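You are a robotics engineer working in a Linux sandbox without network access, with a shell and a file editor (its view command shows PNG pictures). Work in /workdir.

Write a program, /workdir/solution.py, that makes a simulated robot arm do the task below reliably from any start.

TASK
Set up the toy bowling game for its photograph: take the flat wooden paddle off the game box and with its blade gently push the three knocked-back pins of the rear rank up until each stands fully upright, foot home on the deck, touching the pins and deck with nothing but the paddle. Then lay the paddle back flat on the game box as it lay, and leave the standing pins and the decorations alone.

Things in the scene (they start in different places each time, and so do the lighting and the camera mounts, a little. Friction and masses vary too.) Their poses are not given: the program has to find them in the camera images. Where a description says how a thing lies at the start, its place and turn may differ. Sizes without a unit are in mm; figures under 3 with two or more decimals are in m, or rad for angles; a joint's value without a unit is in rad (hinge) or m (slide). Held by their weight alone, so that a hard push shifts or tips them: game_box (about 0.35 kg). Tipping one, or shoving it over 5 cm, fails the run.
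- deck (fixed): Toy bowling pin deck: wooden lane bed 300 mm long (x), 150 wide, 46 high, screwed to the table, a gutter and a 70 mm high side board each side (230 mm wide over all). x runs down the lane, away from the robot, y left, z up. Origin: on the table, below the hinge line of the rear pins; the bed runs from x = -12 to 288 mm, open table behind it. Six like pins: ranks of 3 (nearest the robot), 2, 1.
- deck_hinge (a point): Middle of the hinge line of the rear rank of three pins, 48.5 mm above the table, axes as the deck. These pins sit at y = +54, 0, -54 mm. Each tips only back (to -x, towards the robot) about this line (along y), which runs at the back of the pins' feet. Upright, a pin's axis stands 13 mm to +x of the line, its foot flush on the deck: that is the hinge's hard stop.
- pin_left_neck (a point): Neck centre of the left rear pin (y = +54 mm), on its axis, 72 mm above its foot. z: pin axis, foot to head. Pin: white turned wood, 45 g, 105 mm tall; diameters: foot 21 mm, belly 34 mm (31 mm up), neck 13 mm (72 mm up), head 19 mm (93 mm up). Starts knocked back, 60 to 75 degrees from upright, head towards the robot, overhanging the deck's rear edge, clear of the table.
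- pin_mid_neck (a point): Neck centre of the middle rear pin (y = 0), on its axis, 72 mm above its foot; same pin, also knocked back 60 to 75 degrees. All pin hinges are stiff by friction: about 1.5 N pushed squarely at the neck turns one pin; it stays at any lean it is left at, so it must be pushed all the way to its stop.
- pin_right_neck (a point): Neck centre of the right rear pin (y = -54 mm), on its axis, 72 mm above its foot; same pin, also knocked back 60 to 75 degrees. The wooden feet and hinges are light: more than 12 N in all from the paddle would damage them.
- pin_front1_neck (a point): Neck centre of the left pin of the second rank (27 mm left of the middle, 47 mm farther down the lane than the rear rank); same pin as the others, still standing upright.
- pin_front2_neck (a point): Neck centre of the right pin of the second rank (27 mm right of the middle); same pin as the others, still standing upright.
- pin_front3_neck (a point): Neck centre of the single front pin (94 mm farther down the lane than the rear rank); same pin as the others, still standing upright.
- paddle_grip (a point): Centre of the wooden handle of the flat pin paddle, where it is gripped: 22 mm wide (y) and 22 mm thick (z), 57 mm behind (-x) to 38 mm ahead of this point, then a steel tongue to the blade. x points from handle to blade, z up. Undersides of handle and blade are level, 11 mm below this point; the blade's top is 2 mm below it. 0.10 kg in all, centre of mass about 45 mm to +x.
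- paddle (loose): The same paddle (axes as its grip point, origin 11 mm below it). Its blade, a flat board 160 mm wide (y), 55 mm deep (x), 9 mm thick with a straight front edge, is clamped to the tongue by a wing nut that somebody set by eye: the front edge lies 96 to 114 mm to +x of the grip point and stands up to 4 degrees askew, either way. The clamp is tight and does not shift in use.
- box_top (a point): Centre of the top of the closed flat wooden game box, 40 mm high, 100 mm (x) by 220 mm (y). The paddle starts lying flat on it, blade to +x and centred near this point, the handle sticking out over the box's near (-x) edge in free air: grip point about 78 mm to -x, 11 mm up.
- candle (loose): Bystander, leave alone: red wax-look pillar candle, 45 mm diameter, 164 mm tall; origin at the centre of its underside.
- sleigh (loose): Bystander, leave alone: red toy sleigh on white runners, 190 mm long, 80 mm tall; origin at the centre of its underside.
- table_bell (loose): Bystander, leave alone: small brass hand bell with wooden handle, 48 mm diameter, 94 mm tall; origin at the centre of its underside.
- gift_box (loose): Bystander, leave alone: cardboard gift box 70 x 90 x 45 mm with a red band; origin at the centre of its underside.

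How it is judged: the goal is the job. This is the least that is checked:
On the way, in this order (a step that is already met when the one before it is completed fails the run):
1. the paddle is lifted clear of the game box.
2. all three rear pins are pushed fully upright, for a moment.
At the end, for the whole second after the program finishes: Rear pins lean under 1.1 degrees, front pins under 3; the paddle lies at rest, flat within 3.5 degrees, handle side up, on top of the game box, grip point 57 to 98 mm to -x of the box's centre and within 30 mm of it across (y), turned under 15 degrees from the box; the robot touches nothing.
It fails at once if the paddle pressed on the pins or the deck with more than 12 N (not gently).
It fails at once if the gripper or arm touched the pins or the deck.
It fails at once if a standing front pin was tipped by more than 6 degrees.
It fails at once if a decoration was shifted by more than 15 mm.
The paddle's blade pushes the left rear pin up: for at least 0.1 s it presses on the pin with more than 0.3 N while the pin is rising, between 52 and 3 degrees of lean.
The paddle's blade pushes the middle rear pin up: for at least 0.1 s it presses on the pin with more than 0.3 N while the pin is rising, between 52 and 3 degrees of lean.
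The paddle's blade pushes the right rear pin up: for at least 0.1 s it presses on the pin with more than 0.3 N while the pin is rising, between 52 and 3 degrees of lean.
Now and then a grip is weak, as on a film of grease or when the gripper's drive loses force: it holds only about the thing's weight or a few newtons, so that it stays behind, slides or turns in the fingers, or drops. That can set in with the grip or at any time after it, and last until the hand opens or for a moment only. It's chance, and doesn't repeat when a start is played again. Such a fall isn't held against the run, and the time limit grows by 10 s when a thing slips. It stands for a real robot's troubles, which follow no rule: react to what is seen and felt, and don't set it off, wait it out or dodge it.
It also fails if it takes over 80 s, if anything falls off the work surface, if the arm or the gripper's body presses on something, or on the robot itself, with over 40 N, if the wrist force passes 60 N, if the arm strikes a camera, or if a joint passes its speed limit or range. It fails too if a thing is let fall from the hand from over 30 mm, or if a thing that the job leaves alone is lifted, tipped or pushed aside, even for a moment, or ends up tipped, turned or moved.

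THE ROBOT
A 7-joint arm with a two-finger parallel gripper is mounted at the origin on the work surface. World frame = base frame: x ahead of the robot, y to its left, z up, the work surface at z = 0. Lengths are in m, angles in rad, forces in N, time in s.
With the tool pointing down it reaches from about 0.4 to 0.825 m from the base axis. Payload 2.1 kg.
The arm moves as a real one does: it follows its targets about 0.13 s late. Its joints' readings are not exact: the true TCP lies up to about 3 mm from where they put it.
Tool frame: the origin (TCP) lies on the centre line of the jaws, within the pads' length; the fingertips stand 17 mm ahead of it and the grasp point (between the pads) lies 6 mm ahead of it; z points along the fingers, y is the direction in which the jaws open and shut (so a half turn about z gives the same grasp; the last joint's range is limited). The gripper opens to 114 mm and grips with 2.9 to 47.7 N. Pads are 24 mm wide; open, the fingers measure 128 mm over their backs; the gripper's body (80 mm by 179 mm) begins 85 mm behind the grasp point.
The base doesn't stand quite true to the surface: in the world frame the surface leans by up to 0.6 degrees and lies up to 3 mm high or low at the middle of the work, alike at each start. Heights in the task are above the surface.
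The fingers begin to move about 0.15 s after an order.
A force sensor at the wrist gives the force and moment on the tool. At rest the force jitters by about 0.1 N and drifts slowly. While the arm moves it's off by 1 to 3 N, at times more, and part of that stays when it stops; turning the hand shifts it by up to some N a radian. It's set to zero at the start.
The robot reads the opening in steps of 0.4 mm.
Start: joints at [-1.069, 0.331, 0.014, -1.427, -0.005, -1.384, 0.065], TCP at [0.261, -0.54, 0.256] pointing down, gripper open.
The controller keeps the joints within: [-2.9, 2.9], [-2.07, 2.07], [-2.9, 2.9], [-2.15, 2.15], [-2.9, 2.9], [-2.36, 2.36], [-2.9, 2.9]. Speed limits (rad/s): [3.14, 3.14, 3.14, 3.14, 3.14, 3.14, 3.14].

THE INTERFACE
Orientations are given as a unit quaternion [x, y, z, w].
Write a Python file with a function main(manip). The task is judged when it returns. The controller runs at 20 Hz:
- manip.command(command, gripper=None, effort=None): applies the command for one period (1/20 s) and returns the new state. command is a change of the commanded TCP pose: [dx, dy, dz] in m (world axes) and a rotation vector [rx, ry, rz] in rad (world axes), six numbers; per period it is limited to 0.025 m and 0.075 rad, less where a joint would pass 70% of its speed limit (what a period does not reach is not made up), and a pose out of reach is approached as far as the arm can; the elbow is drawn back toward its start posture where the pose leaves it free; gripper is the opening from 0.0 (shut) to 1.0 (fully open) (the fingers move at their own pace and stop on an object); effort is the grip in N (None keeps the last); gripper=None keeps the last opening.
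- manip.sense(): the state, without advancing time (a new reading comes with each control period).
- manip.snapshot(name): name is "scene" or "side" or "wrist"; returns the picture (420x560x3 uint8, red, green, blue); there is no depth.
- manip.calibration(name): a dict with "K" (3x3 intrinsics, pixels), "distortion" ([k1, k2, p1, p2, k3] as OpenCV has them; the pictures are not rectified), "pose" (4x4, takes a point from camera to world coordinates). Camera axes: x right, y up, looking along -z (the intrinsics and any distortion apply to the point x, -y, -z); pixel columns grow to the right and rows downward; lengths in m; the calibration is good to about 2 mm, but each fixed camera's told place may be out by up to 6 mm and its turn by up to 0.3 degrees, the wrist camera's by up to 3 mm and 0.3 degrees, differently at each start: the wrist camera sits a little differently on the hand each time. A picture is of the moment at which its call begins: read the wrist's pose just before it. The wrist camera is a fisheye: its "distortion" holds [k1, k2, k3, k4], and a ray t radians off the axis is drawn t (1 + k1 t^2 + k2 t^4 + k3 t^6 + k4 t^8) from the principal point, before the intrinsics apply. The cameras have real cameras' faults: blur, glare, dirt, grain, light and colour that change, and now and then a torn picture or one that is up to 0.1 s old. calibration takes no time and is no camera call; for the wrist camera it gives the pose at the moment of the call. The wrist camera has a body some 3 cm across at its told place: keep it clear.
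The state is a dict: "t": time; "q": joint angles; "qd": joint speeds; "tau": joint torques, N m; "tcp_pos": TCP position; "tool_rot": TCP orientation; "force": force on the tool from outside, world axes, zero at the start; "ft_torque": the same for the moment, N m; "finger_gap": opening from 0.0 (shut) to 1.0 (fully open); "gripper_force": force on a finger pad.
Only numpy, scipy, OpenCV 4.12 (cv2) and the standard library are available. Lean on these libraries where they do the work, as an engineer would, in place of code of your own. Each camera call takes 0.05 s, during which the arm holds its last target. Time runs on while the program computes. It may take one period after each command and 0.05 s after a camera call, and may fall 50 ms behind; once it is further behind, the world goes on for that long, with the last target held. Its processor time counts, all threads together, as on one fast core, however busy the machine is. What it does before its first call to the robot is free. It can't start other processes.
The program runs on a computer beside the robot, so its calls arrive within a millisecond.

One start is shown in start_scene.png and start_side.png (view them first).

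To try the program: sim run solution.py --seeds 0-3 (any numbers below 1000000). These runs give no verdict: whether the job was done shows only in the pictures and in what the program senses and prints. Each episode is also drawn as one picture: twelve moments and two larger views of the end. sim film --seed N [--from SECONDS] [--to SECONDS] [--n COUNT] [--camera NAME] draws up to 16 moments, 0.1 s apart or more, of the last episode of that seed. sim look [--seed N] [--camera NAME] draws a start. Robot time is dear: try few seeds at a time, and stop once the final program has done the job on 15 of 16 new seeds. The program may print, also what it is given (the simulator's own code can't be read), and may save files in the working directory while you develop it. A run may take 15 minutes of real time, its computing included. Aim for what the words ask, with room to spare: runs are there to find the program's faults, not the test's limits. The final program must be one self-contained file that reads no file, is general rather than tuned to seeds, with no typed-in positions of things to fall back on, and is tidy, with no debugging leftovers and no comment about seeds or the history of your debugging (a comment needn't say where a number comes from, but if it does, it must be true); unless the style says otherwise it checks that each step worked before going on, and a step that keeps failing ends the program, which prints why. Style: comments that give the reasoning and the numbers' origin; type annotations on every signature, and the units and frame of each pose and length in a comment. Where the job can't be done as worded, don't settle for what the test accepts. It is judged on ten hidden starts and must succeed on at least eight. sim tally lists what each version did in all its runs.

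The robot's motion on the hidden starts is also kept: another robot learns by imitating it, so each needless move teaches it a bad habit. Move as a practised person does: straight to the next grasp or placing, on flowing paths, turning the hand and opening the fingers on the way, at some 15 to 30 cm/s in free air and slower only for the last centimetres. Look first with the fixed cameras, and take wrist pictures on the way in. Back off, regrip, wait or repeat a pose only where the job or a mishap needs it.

View /workdir/start_scene.png

View /workdir/start_side.png

```bash
cd /workdir; ls -la; sim --help; sim run --help; sim look --help; sim film --help; nproc; python3 -c "import matplotlib; print(1)"; python3 --version
```

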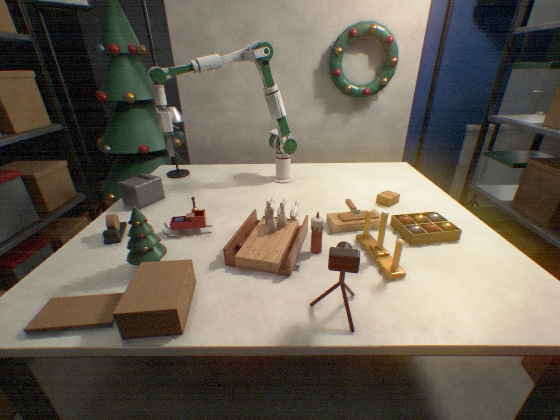

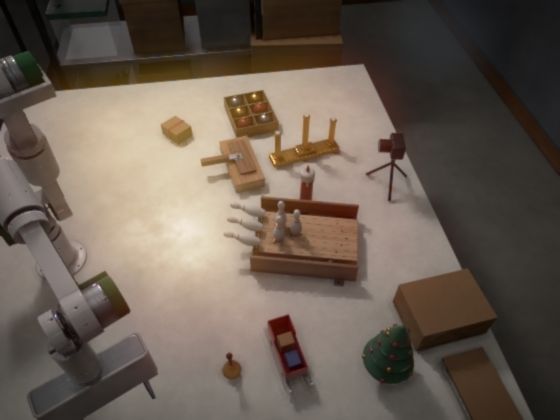

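```text
total 664
drwxr-xr-x  3 agent agent   4096 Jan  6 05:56 .
drwxr-xr-x 23 root  root    4096 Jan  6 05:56 ..
drwxr-xr-x  2 agent agent   4096 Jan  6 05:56 pics
-rw-r--r--  1 agent agent 424890 Jan  1  1970 start_scene.png
-rw-r--r--  1 agent agent 237927 Jan  1  1970 start_side.png
usage: sim [-h] {run,look,film,tally} ...

positional arguments:
  {run,look,film,tally}

options:
  -h, --help            show this help message and exit
usage: sim run [-h] [--seeds SEEDS] [--film] program

positional arguments:
  program

options:
  -h, --help     show this help message and exit
  --seeds SEEDS
  --film
usage: sim look [-h] [--seed SEED] [--camera CAMERA]

options:
  -h, --help       show this help message and exit
  --seed SEED
  --camera CAMERA
usage: sim film [-h] [--seed SEED] [--from START] [--to STOP] [--n N]
                [--camera CAMERA]

options:
  -h, --help       show this help message and exit
  --seed SEED
  --from START
  --to STOP
  --n N
  --camera CAMERA
4
Python 3.13.15
Traceback (most recent call last):
  File "<string>", line 1, in <module>
    import matplotlib; print(1)
    ^^^^^^^^^^^^^^^^^
ModuleNotFoundError: No module named 'matplotlib'
```

```bash
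cd /workdir; mkdir -p dev data; cat > dev/grab.py <<'E'
import numpy as np, cv2, pickle, os, time
def main(manip):
    s=manip.sense(); print(s)
    d={'s':s}
    for n in ['scene','side','wrist']:
        d[n]=[manip.snapshot(n) for _ in range(3)]
        d[n+'_cal']=manip.calibration(n)
        print(n,d[n+'_cal'])
    k=len([f for f in os.listdir('data') if f.startswith('g')])
    pickle.dump(d,open(f'data/g{k}.pkl','wb'))
E
sim run dev/grab.py --seeds 0; ls data pics; for s in 1 2 3; do sim look --seed $s --camera side; done; sim tally
```

```text
seed 0: ran (1.75 s)
  peaks (forces smoothed over 0.04 s; joint_speed as a share of its limit): {'wrist_N': 0.15, 'joint_speed': 0.0}
  printed:
    {'t': 0.0, 'q': array([-1.06967522,  0.33471375,  0.01726823, -1.43146113, -0.00445918,
           -1.3803795 ,  0.06645997]), 'qd': array([-0.00400159,  0.00223977, -0.00253415, -0.00352849,  0.00442497,
            0.00356034,  0.00122318]), 'tau': array([ 1.37070528e-02, -1.89789941e+01, -8.94405139e-01,  1.00783007e+01,
           -6.21677265e-01, -8.61263640e-03,  8.22502584e-03]), 'tcp_pos': array([ 0.26251342, -0.53922259,  0.25107817]), 'tool_rot': array([ 0.84752943, -0.53074233, -0.00185655, -0.00173419]), 'force': array([0., 0., 0.]), 'ft_torque': array([-0.00149639, -0.00096792, -0.0022508 ]), 'gripper_force': 0.0, 'finger_gap': 1.0014091949973578}
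    scene {'K': array([[287.7,   0. , 279.5],
           [  0. , 287.7, 209.5],
           [  0. ,   0. ,   1. ]]), 'distortion': array([-0.0076,  0.0103,  0.    ,  0.    ,  0.    ]), 'pose': array([[ 0.0182767 , -0.46178811,  0.88680195,  1.61775906],
           [ 0.99972821, -0.00439869, -0.02289462, -0.04153643],
           [ 0.01447323,  0.88697937,  0.4615822 ,  0.60615066],
           [ 0.        ,  0.        ,  0.        ,  1.        ]])}
    side {'K': array([[468.46625,   0.     , 279.5    ],
           [  0.     , 468.46625, 209.5    ],
           [  0.     ,   0.     ,   1.     ]]), 'distortion': array([0., 0., 0., 0., 0.]), 'pose': array([[ 0.9886803 ,  0.12497744, -0.0830175 ,  0.51332979],
           [-0.14917929,  0.75973632, -0.63288724, -0.87800174],
           [-0.01602522,  0.63810764,  0.76978038,  1.14293341],
           [ 0.        ,  0.        ,  0.        ,  1.        ]])}
    wrist {'K': array([[261.702 ,   0.    , 277.2915],
           [  0.    , 261.779 , 239.215 ],
           [  0.    ,   0.    ,   1.    ]]), 'distortion': array([-0.02293,  0.00081, -0.00123, -0.00019]), 'pose': array([[-8.99450805e-01,  4.21965974e-01,  1.13723199e-01,
             2.78265114e-01],
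           [-4.37021781e-01, -8.68188606e-01, -2.35075534e-01,
            -6.17153494e-01],
           [-4.60690544e-04, -2.61138393e-01,  9.65301262e-01,
             4.13129948e-01],
           [ 0.00000000e+00,  0.00000000e+00,  0.00000000e+00,
             1.00000000e+00]])}
1 run
data:
g0.pkl

pics:
picture: /workdir/pics/look_1.png
picture: /workdir/pics/look_2.png
picture: /workdir/pics/look_3.png
version 1, dev/grab.py: 1 runs, on seeds 0; peak wrist force 0 N, highest fall 0 mm, largest shift of a thing to be left alone 0 mm
The program as it stands hasn't run.
```

```bash
cd /workdir; for s in 4 5 6 7 8 9; do sim look --seed $s --camera side; done; python3 -c "
import cv2,pickle,numpy as np
d=pickle.load(open('data/g0.pkl','rb'))
cv2.imwrite('pics/a.png',np.hstack([d[n][0][...,::-1] for n in ['scene','side','wrist']]))
I=[cv2.imread(f'pics/look_{i}.png') for i in range(1,10)]
print(I[0].shape)
cv2.imwrite('pics/b.png',np.vstack([np.hstack(I[i:i+3]) for i in (0,3,6)]))
"
```

View /workdir/pics/a.png

View /workdir/pics/b.png

```text
picture: /workdir/pics/look_4.png
picture: /workdir/pics/look_5.png
picture: /workdir/pics/look_6.png
picture: /workdir/pics/look_7.png
picture: /workdir/pics/look_8.png
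picture: /workdir/pics/look_9.png
(420, 560, 3)
```

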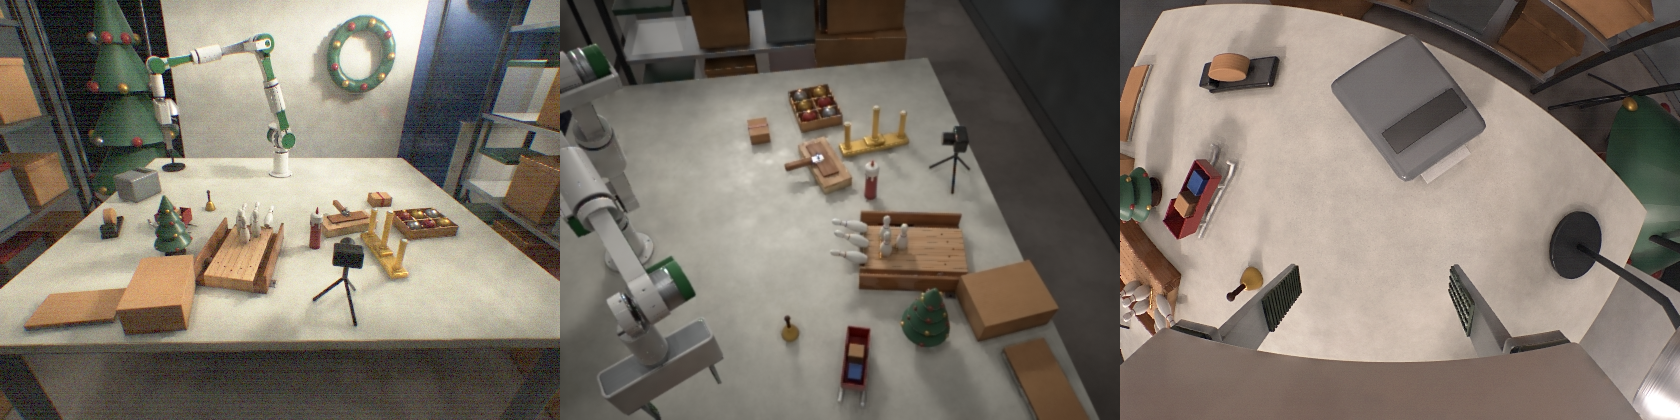

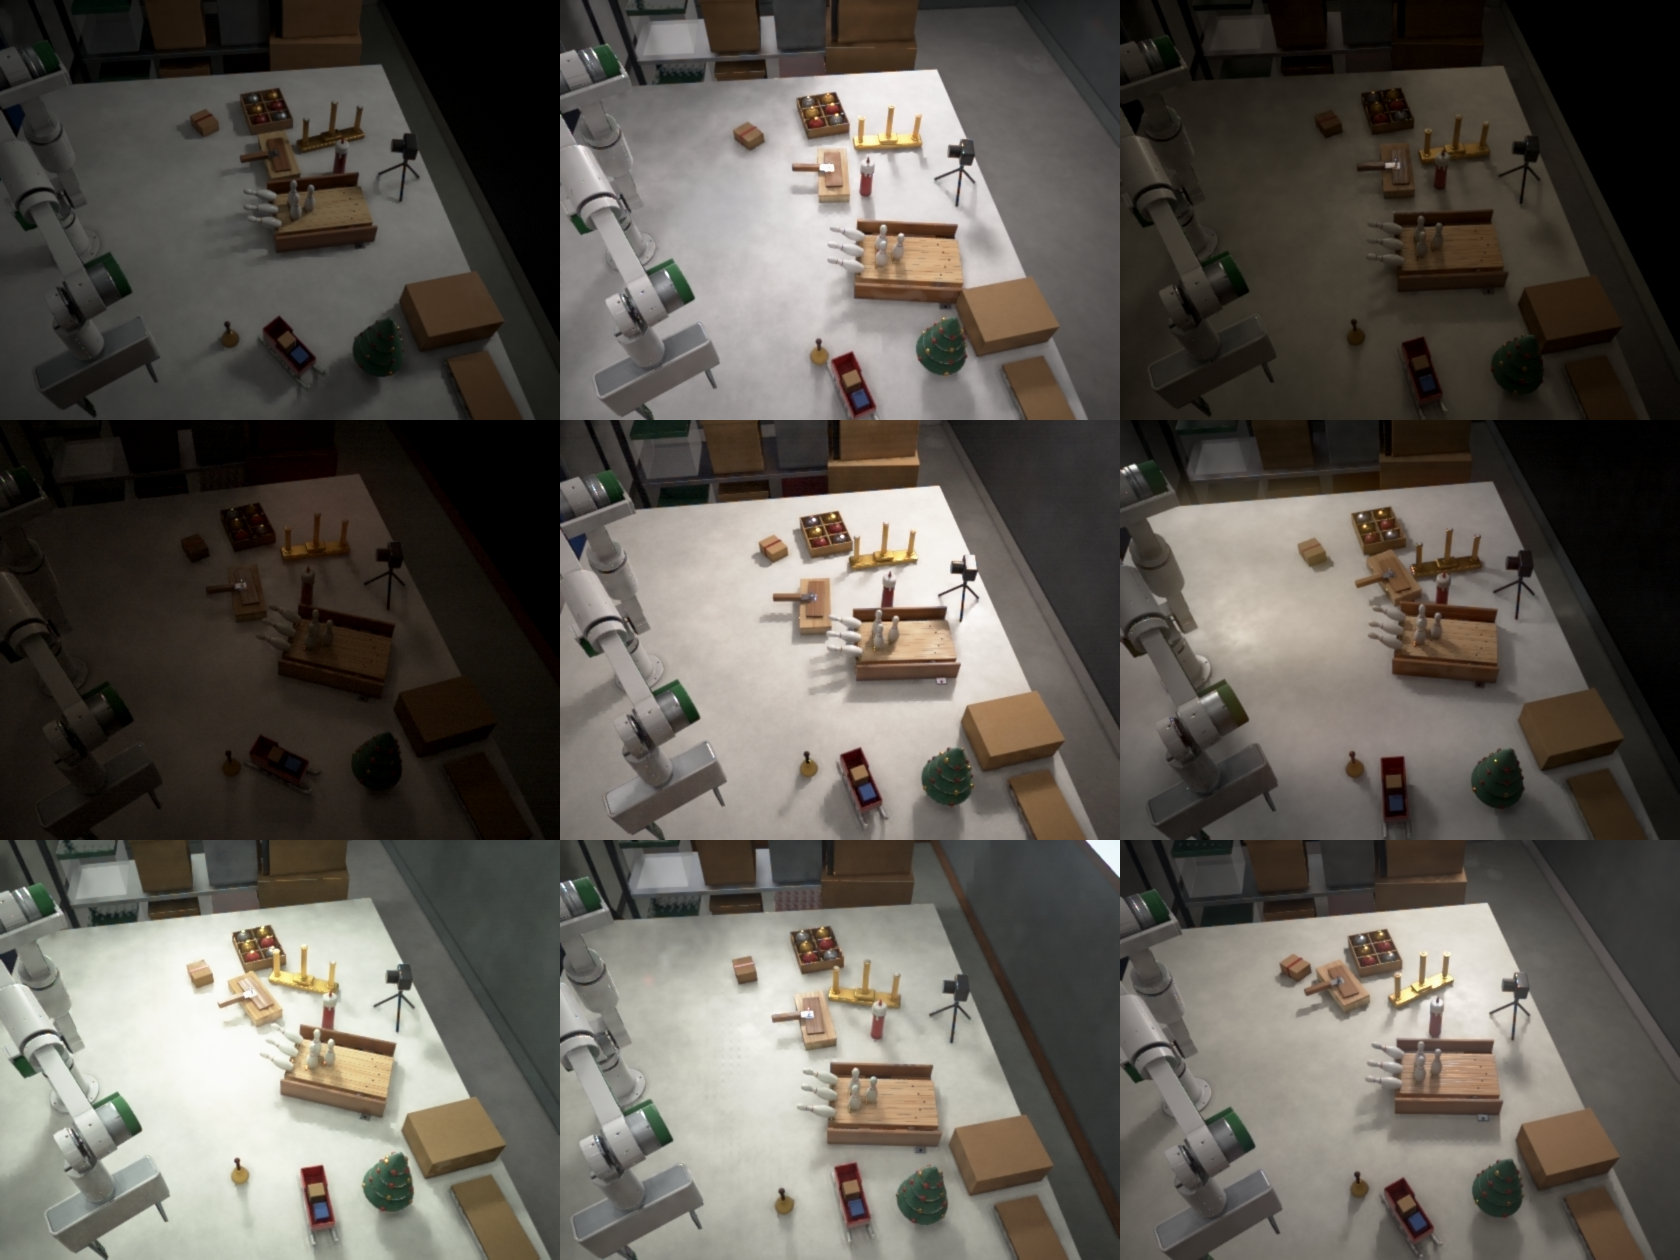

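```bash
cd /workdir; cat > dev/u.py <<'E'
import cv2,pickle,numpy as np
def proj(cal,P):
    P=np.asarray(P,float).reshape(-1,3);T=cal['pose'];c=(P-T[:3,3])@T[:3,:3]*[1,-1,-1]
    if len(cal['distortion'])==4:
        return cv2.fisheye.projectPoints(c[None],np.zeros(3),np.zeros(3),cal['K'],cal['distortion'])[0][0]
    return cv2.projectPoints(c,np.zeros(3),np.zeros(3),cal['K'],cal['distortion'])[0][:,0]
def ortho(im,cal,z,x0,x1,y0,y1,r=0.001):
    X,Y=np.meshgrid(np.arange(x0,x1,r),np.arange(y1,y0,-r))
    p=proj(cal,np.c_[X.ravel(),Y.ravel(),np.full(X.size,z)]).astype('f4').reshape(*X.shape,2)
    return cv2.remap(im,p[...,0],p[...,1],cv2.INTER_CUBIC)
E
python3 -c "
import sys;sys.path.insert(0,'dev')
from u import *
d=pickle.load(open('data/g0.pkl','rb'))
a=ortho(d['side'][0],d['side_cal'],.046,.3,1.1,-.3,.6)
b=ortho(d['scene'][0],d['scene_cal'],.046,.3,1.1,-.3,.6)
cv2.imwrite('pics/a.png',np.hstack([a,b])[...,::-1])
a=cv2.resize(d['side'][0][110:310,200:420],None,fx=4,fy=4,interpolation=cv2.INTER_CUBIC)
b=cv2.resize(d['scene'][0][140:340,180:400],None,fx=4,fy=4,interpolation=cv2.INTER_CUBIC)
cv2.imwrite('pics/b.png',np.hstack([a,b])[...,::-1])
from scipy.spatial.transform import Rotation as R
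s=d['s'];T=np.eye(4);T[:3,:3]=R.from_quat(s['tool_rot']).as_matrix();T[:3,3]=s['tcp_pos']
print(T);print(np.linalg.inv(T)@d['wrist_cal']['pose'])
"
```

View /workdir/pics/a.png

View /workdir/pics/b.png

```text
[[ 4.36618274e-01 -8.99645917e-01 -1.30615082e-03  2.62513415e-01]
 [-8.99633039e-01 -4.36619153e-01  4.91026117e-03 -5.39222586e-01]
 [-4.98778688e-03 -9.68853332e-04 -9.99987092e-01  2.51078175e-01]
 [ 0.00000000e+00  0.00000000e+00  0.00000000e+00  1.00000000e+00]]
[[ 4.44872078e-04  9.66591712e-01  2.56320627e-01  7.61784193e-02]
 [ 9.99999771e-01 -2.99186631e-04 -6.07366873e-04  1.96981707e-02]
 [-5.10388081e-04  2.56320839e-01 -9.66591624e-01 -1.62452917e-01]
 [ 0.00000000e+00  0.00000000e+00  0.00000000e+00  1.00000000e+00]]
```

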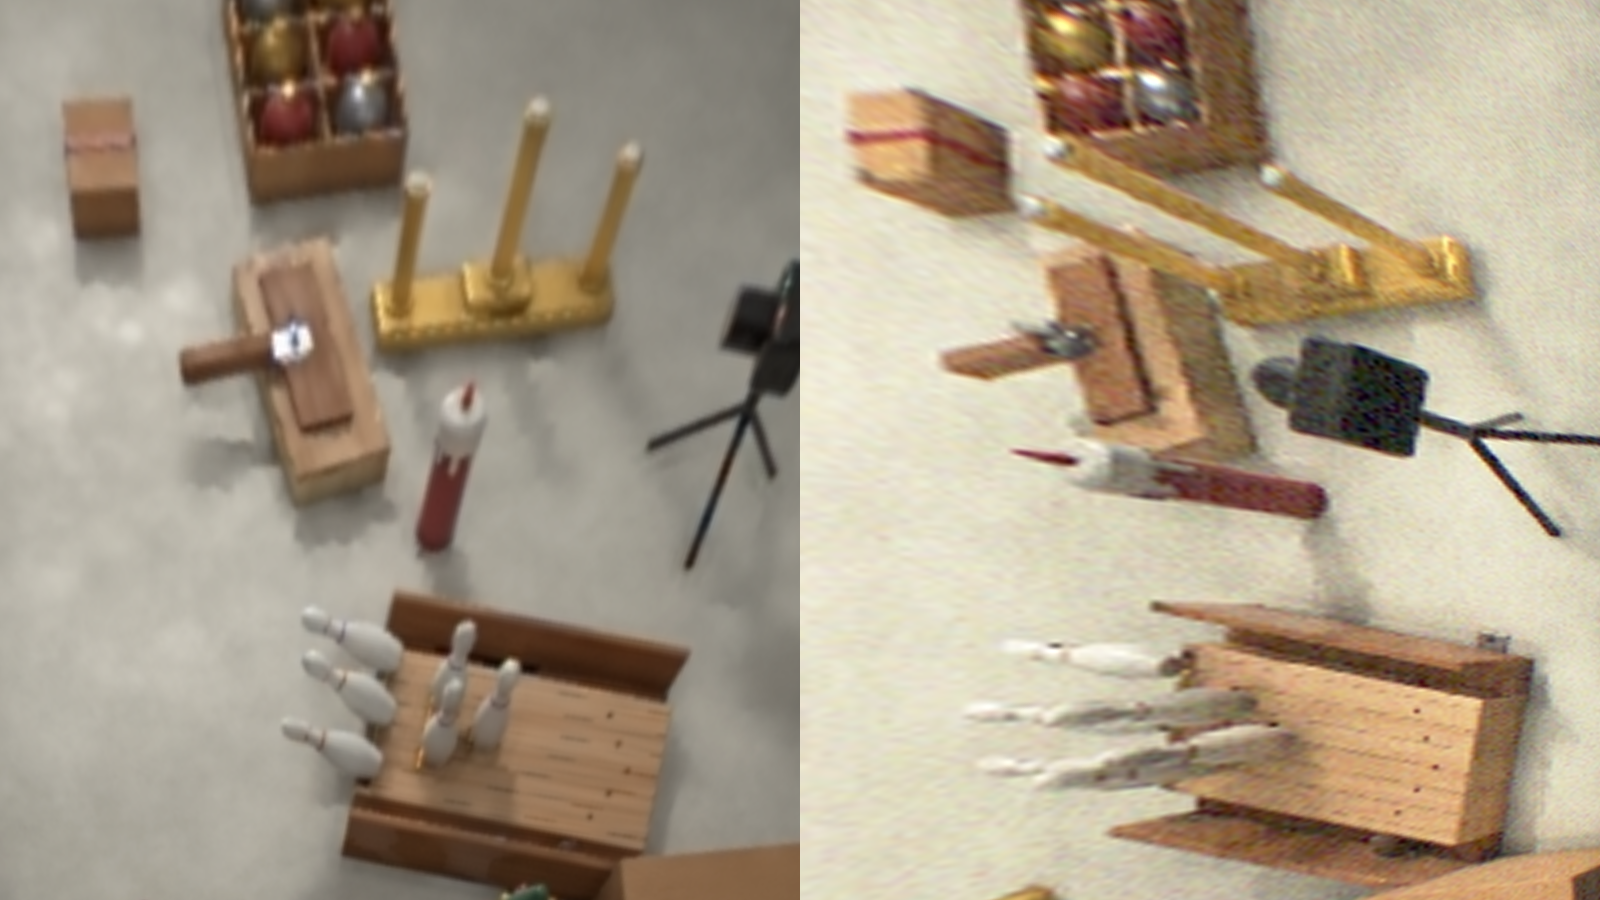

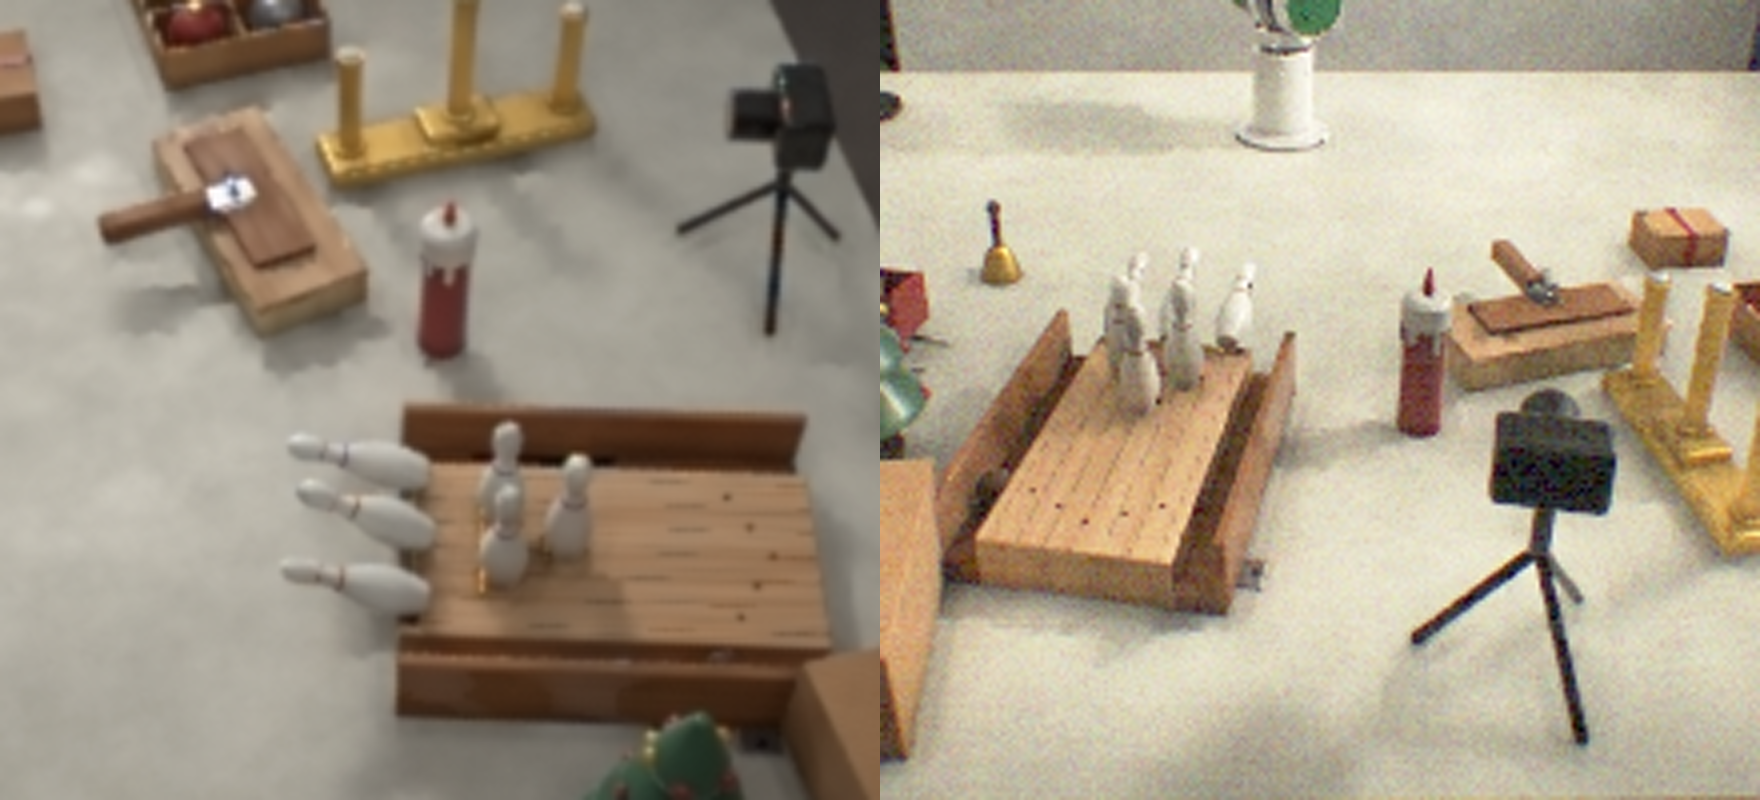

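```bash
cd /workdir; cat >> dev/u.py <<'E'
def unproj(cal,uv,z):
    uv=np.asarray(uv,float).reshape(-1,1,2)
    f=cv2.fisheye.undistortPoints if len(cal['distortion'])==4 else cv2.undistortPoints
    n=f(uv,cal['K'],cal['distortion'])[:,0]
    T=cal['pose'];d=np.c_[n[:,0],-n[:,1],-np.ones(len(n))]@T[:3,:3].T
    return T[:3,3]+d*((z-T[2,3])/d[:,2])[:,None]
E
python3 -c "
import sys;sys.path.insert(0,'dev')
from u import *
d=pickle.load(open('data/g0.pkl','rb'))
f=lambda p,z:print(unproj(d['side_cal'],(np.array(p)+.5)/4-.5+[200,110],z))
f([[102,220],[205,195]],.062)
f([[185,140],[252,126],[318,252],[258,266]],.049)
f([[405,405],[805,416],[398,650]],.07)
f([[508,430],[508,495],[578,463]],.142)
g=lambda p,z:print(unproj(d['scene_cal'],(np.array(p)-[880,0]+.5)/4-.5+[180,140],z))
g([[978,540],[1173,565]],.046)
g([[1063,312],[1293,333]],.07)
g([[1497,243],[1528,272]],.062)
"
```

```text
[[0.48309905 0.22768183 0.062     ]
 [0.56936547 0.24274526 0.062     ]]
[[0.56054466 0.32615678 0.049     ]
 [0.61954802 0.33418134 0.049     ]
 [0.65329635 0.17529253 0.049     ]
 [0.6032165  0.16774199 0.049     ]]
[[ 0.69080606 -0.01139942  0.07      ]
 [ 0.97863771 -0.06933327  0.07      ]
 [ 0.64839798 -0.21966912  0.07      ]]
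[[ 0.74435078 -0.10274389  0.142     ]
 [ 0.73259236 -0.15690148  0.142     ]
 [ 0.78471063 -0.13820938  0.142     ]]
[[ 0.95616353 -0.24181002  0.046     ]
 [ 0.98315134 -0.09777262  0.046     ]]
[[ 0.65669199 -0.2224321   0.07      ]
 [ 0.69497844 -0.00438804  0.07      ]]
[[0.48323679 0.22599033 0.062     ]
 [0.55287674 0.24553985 0.062     ]]
```

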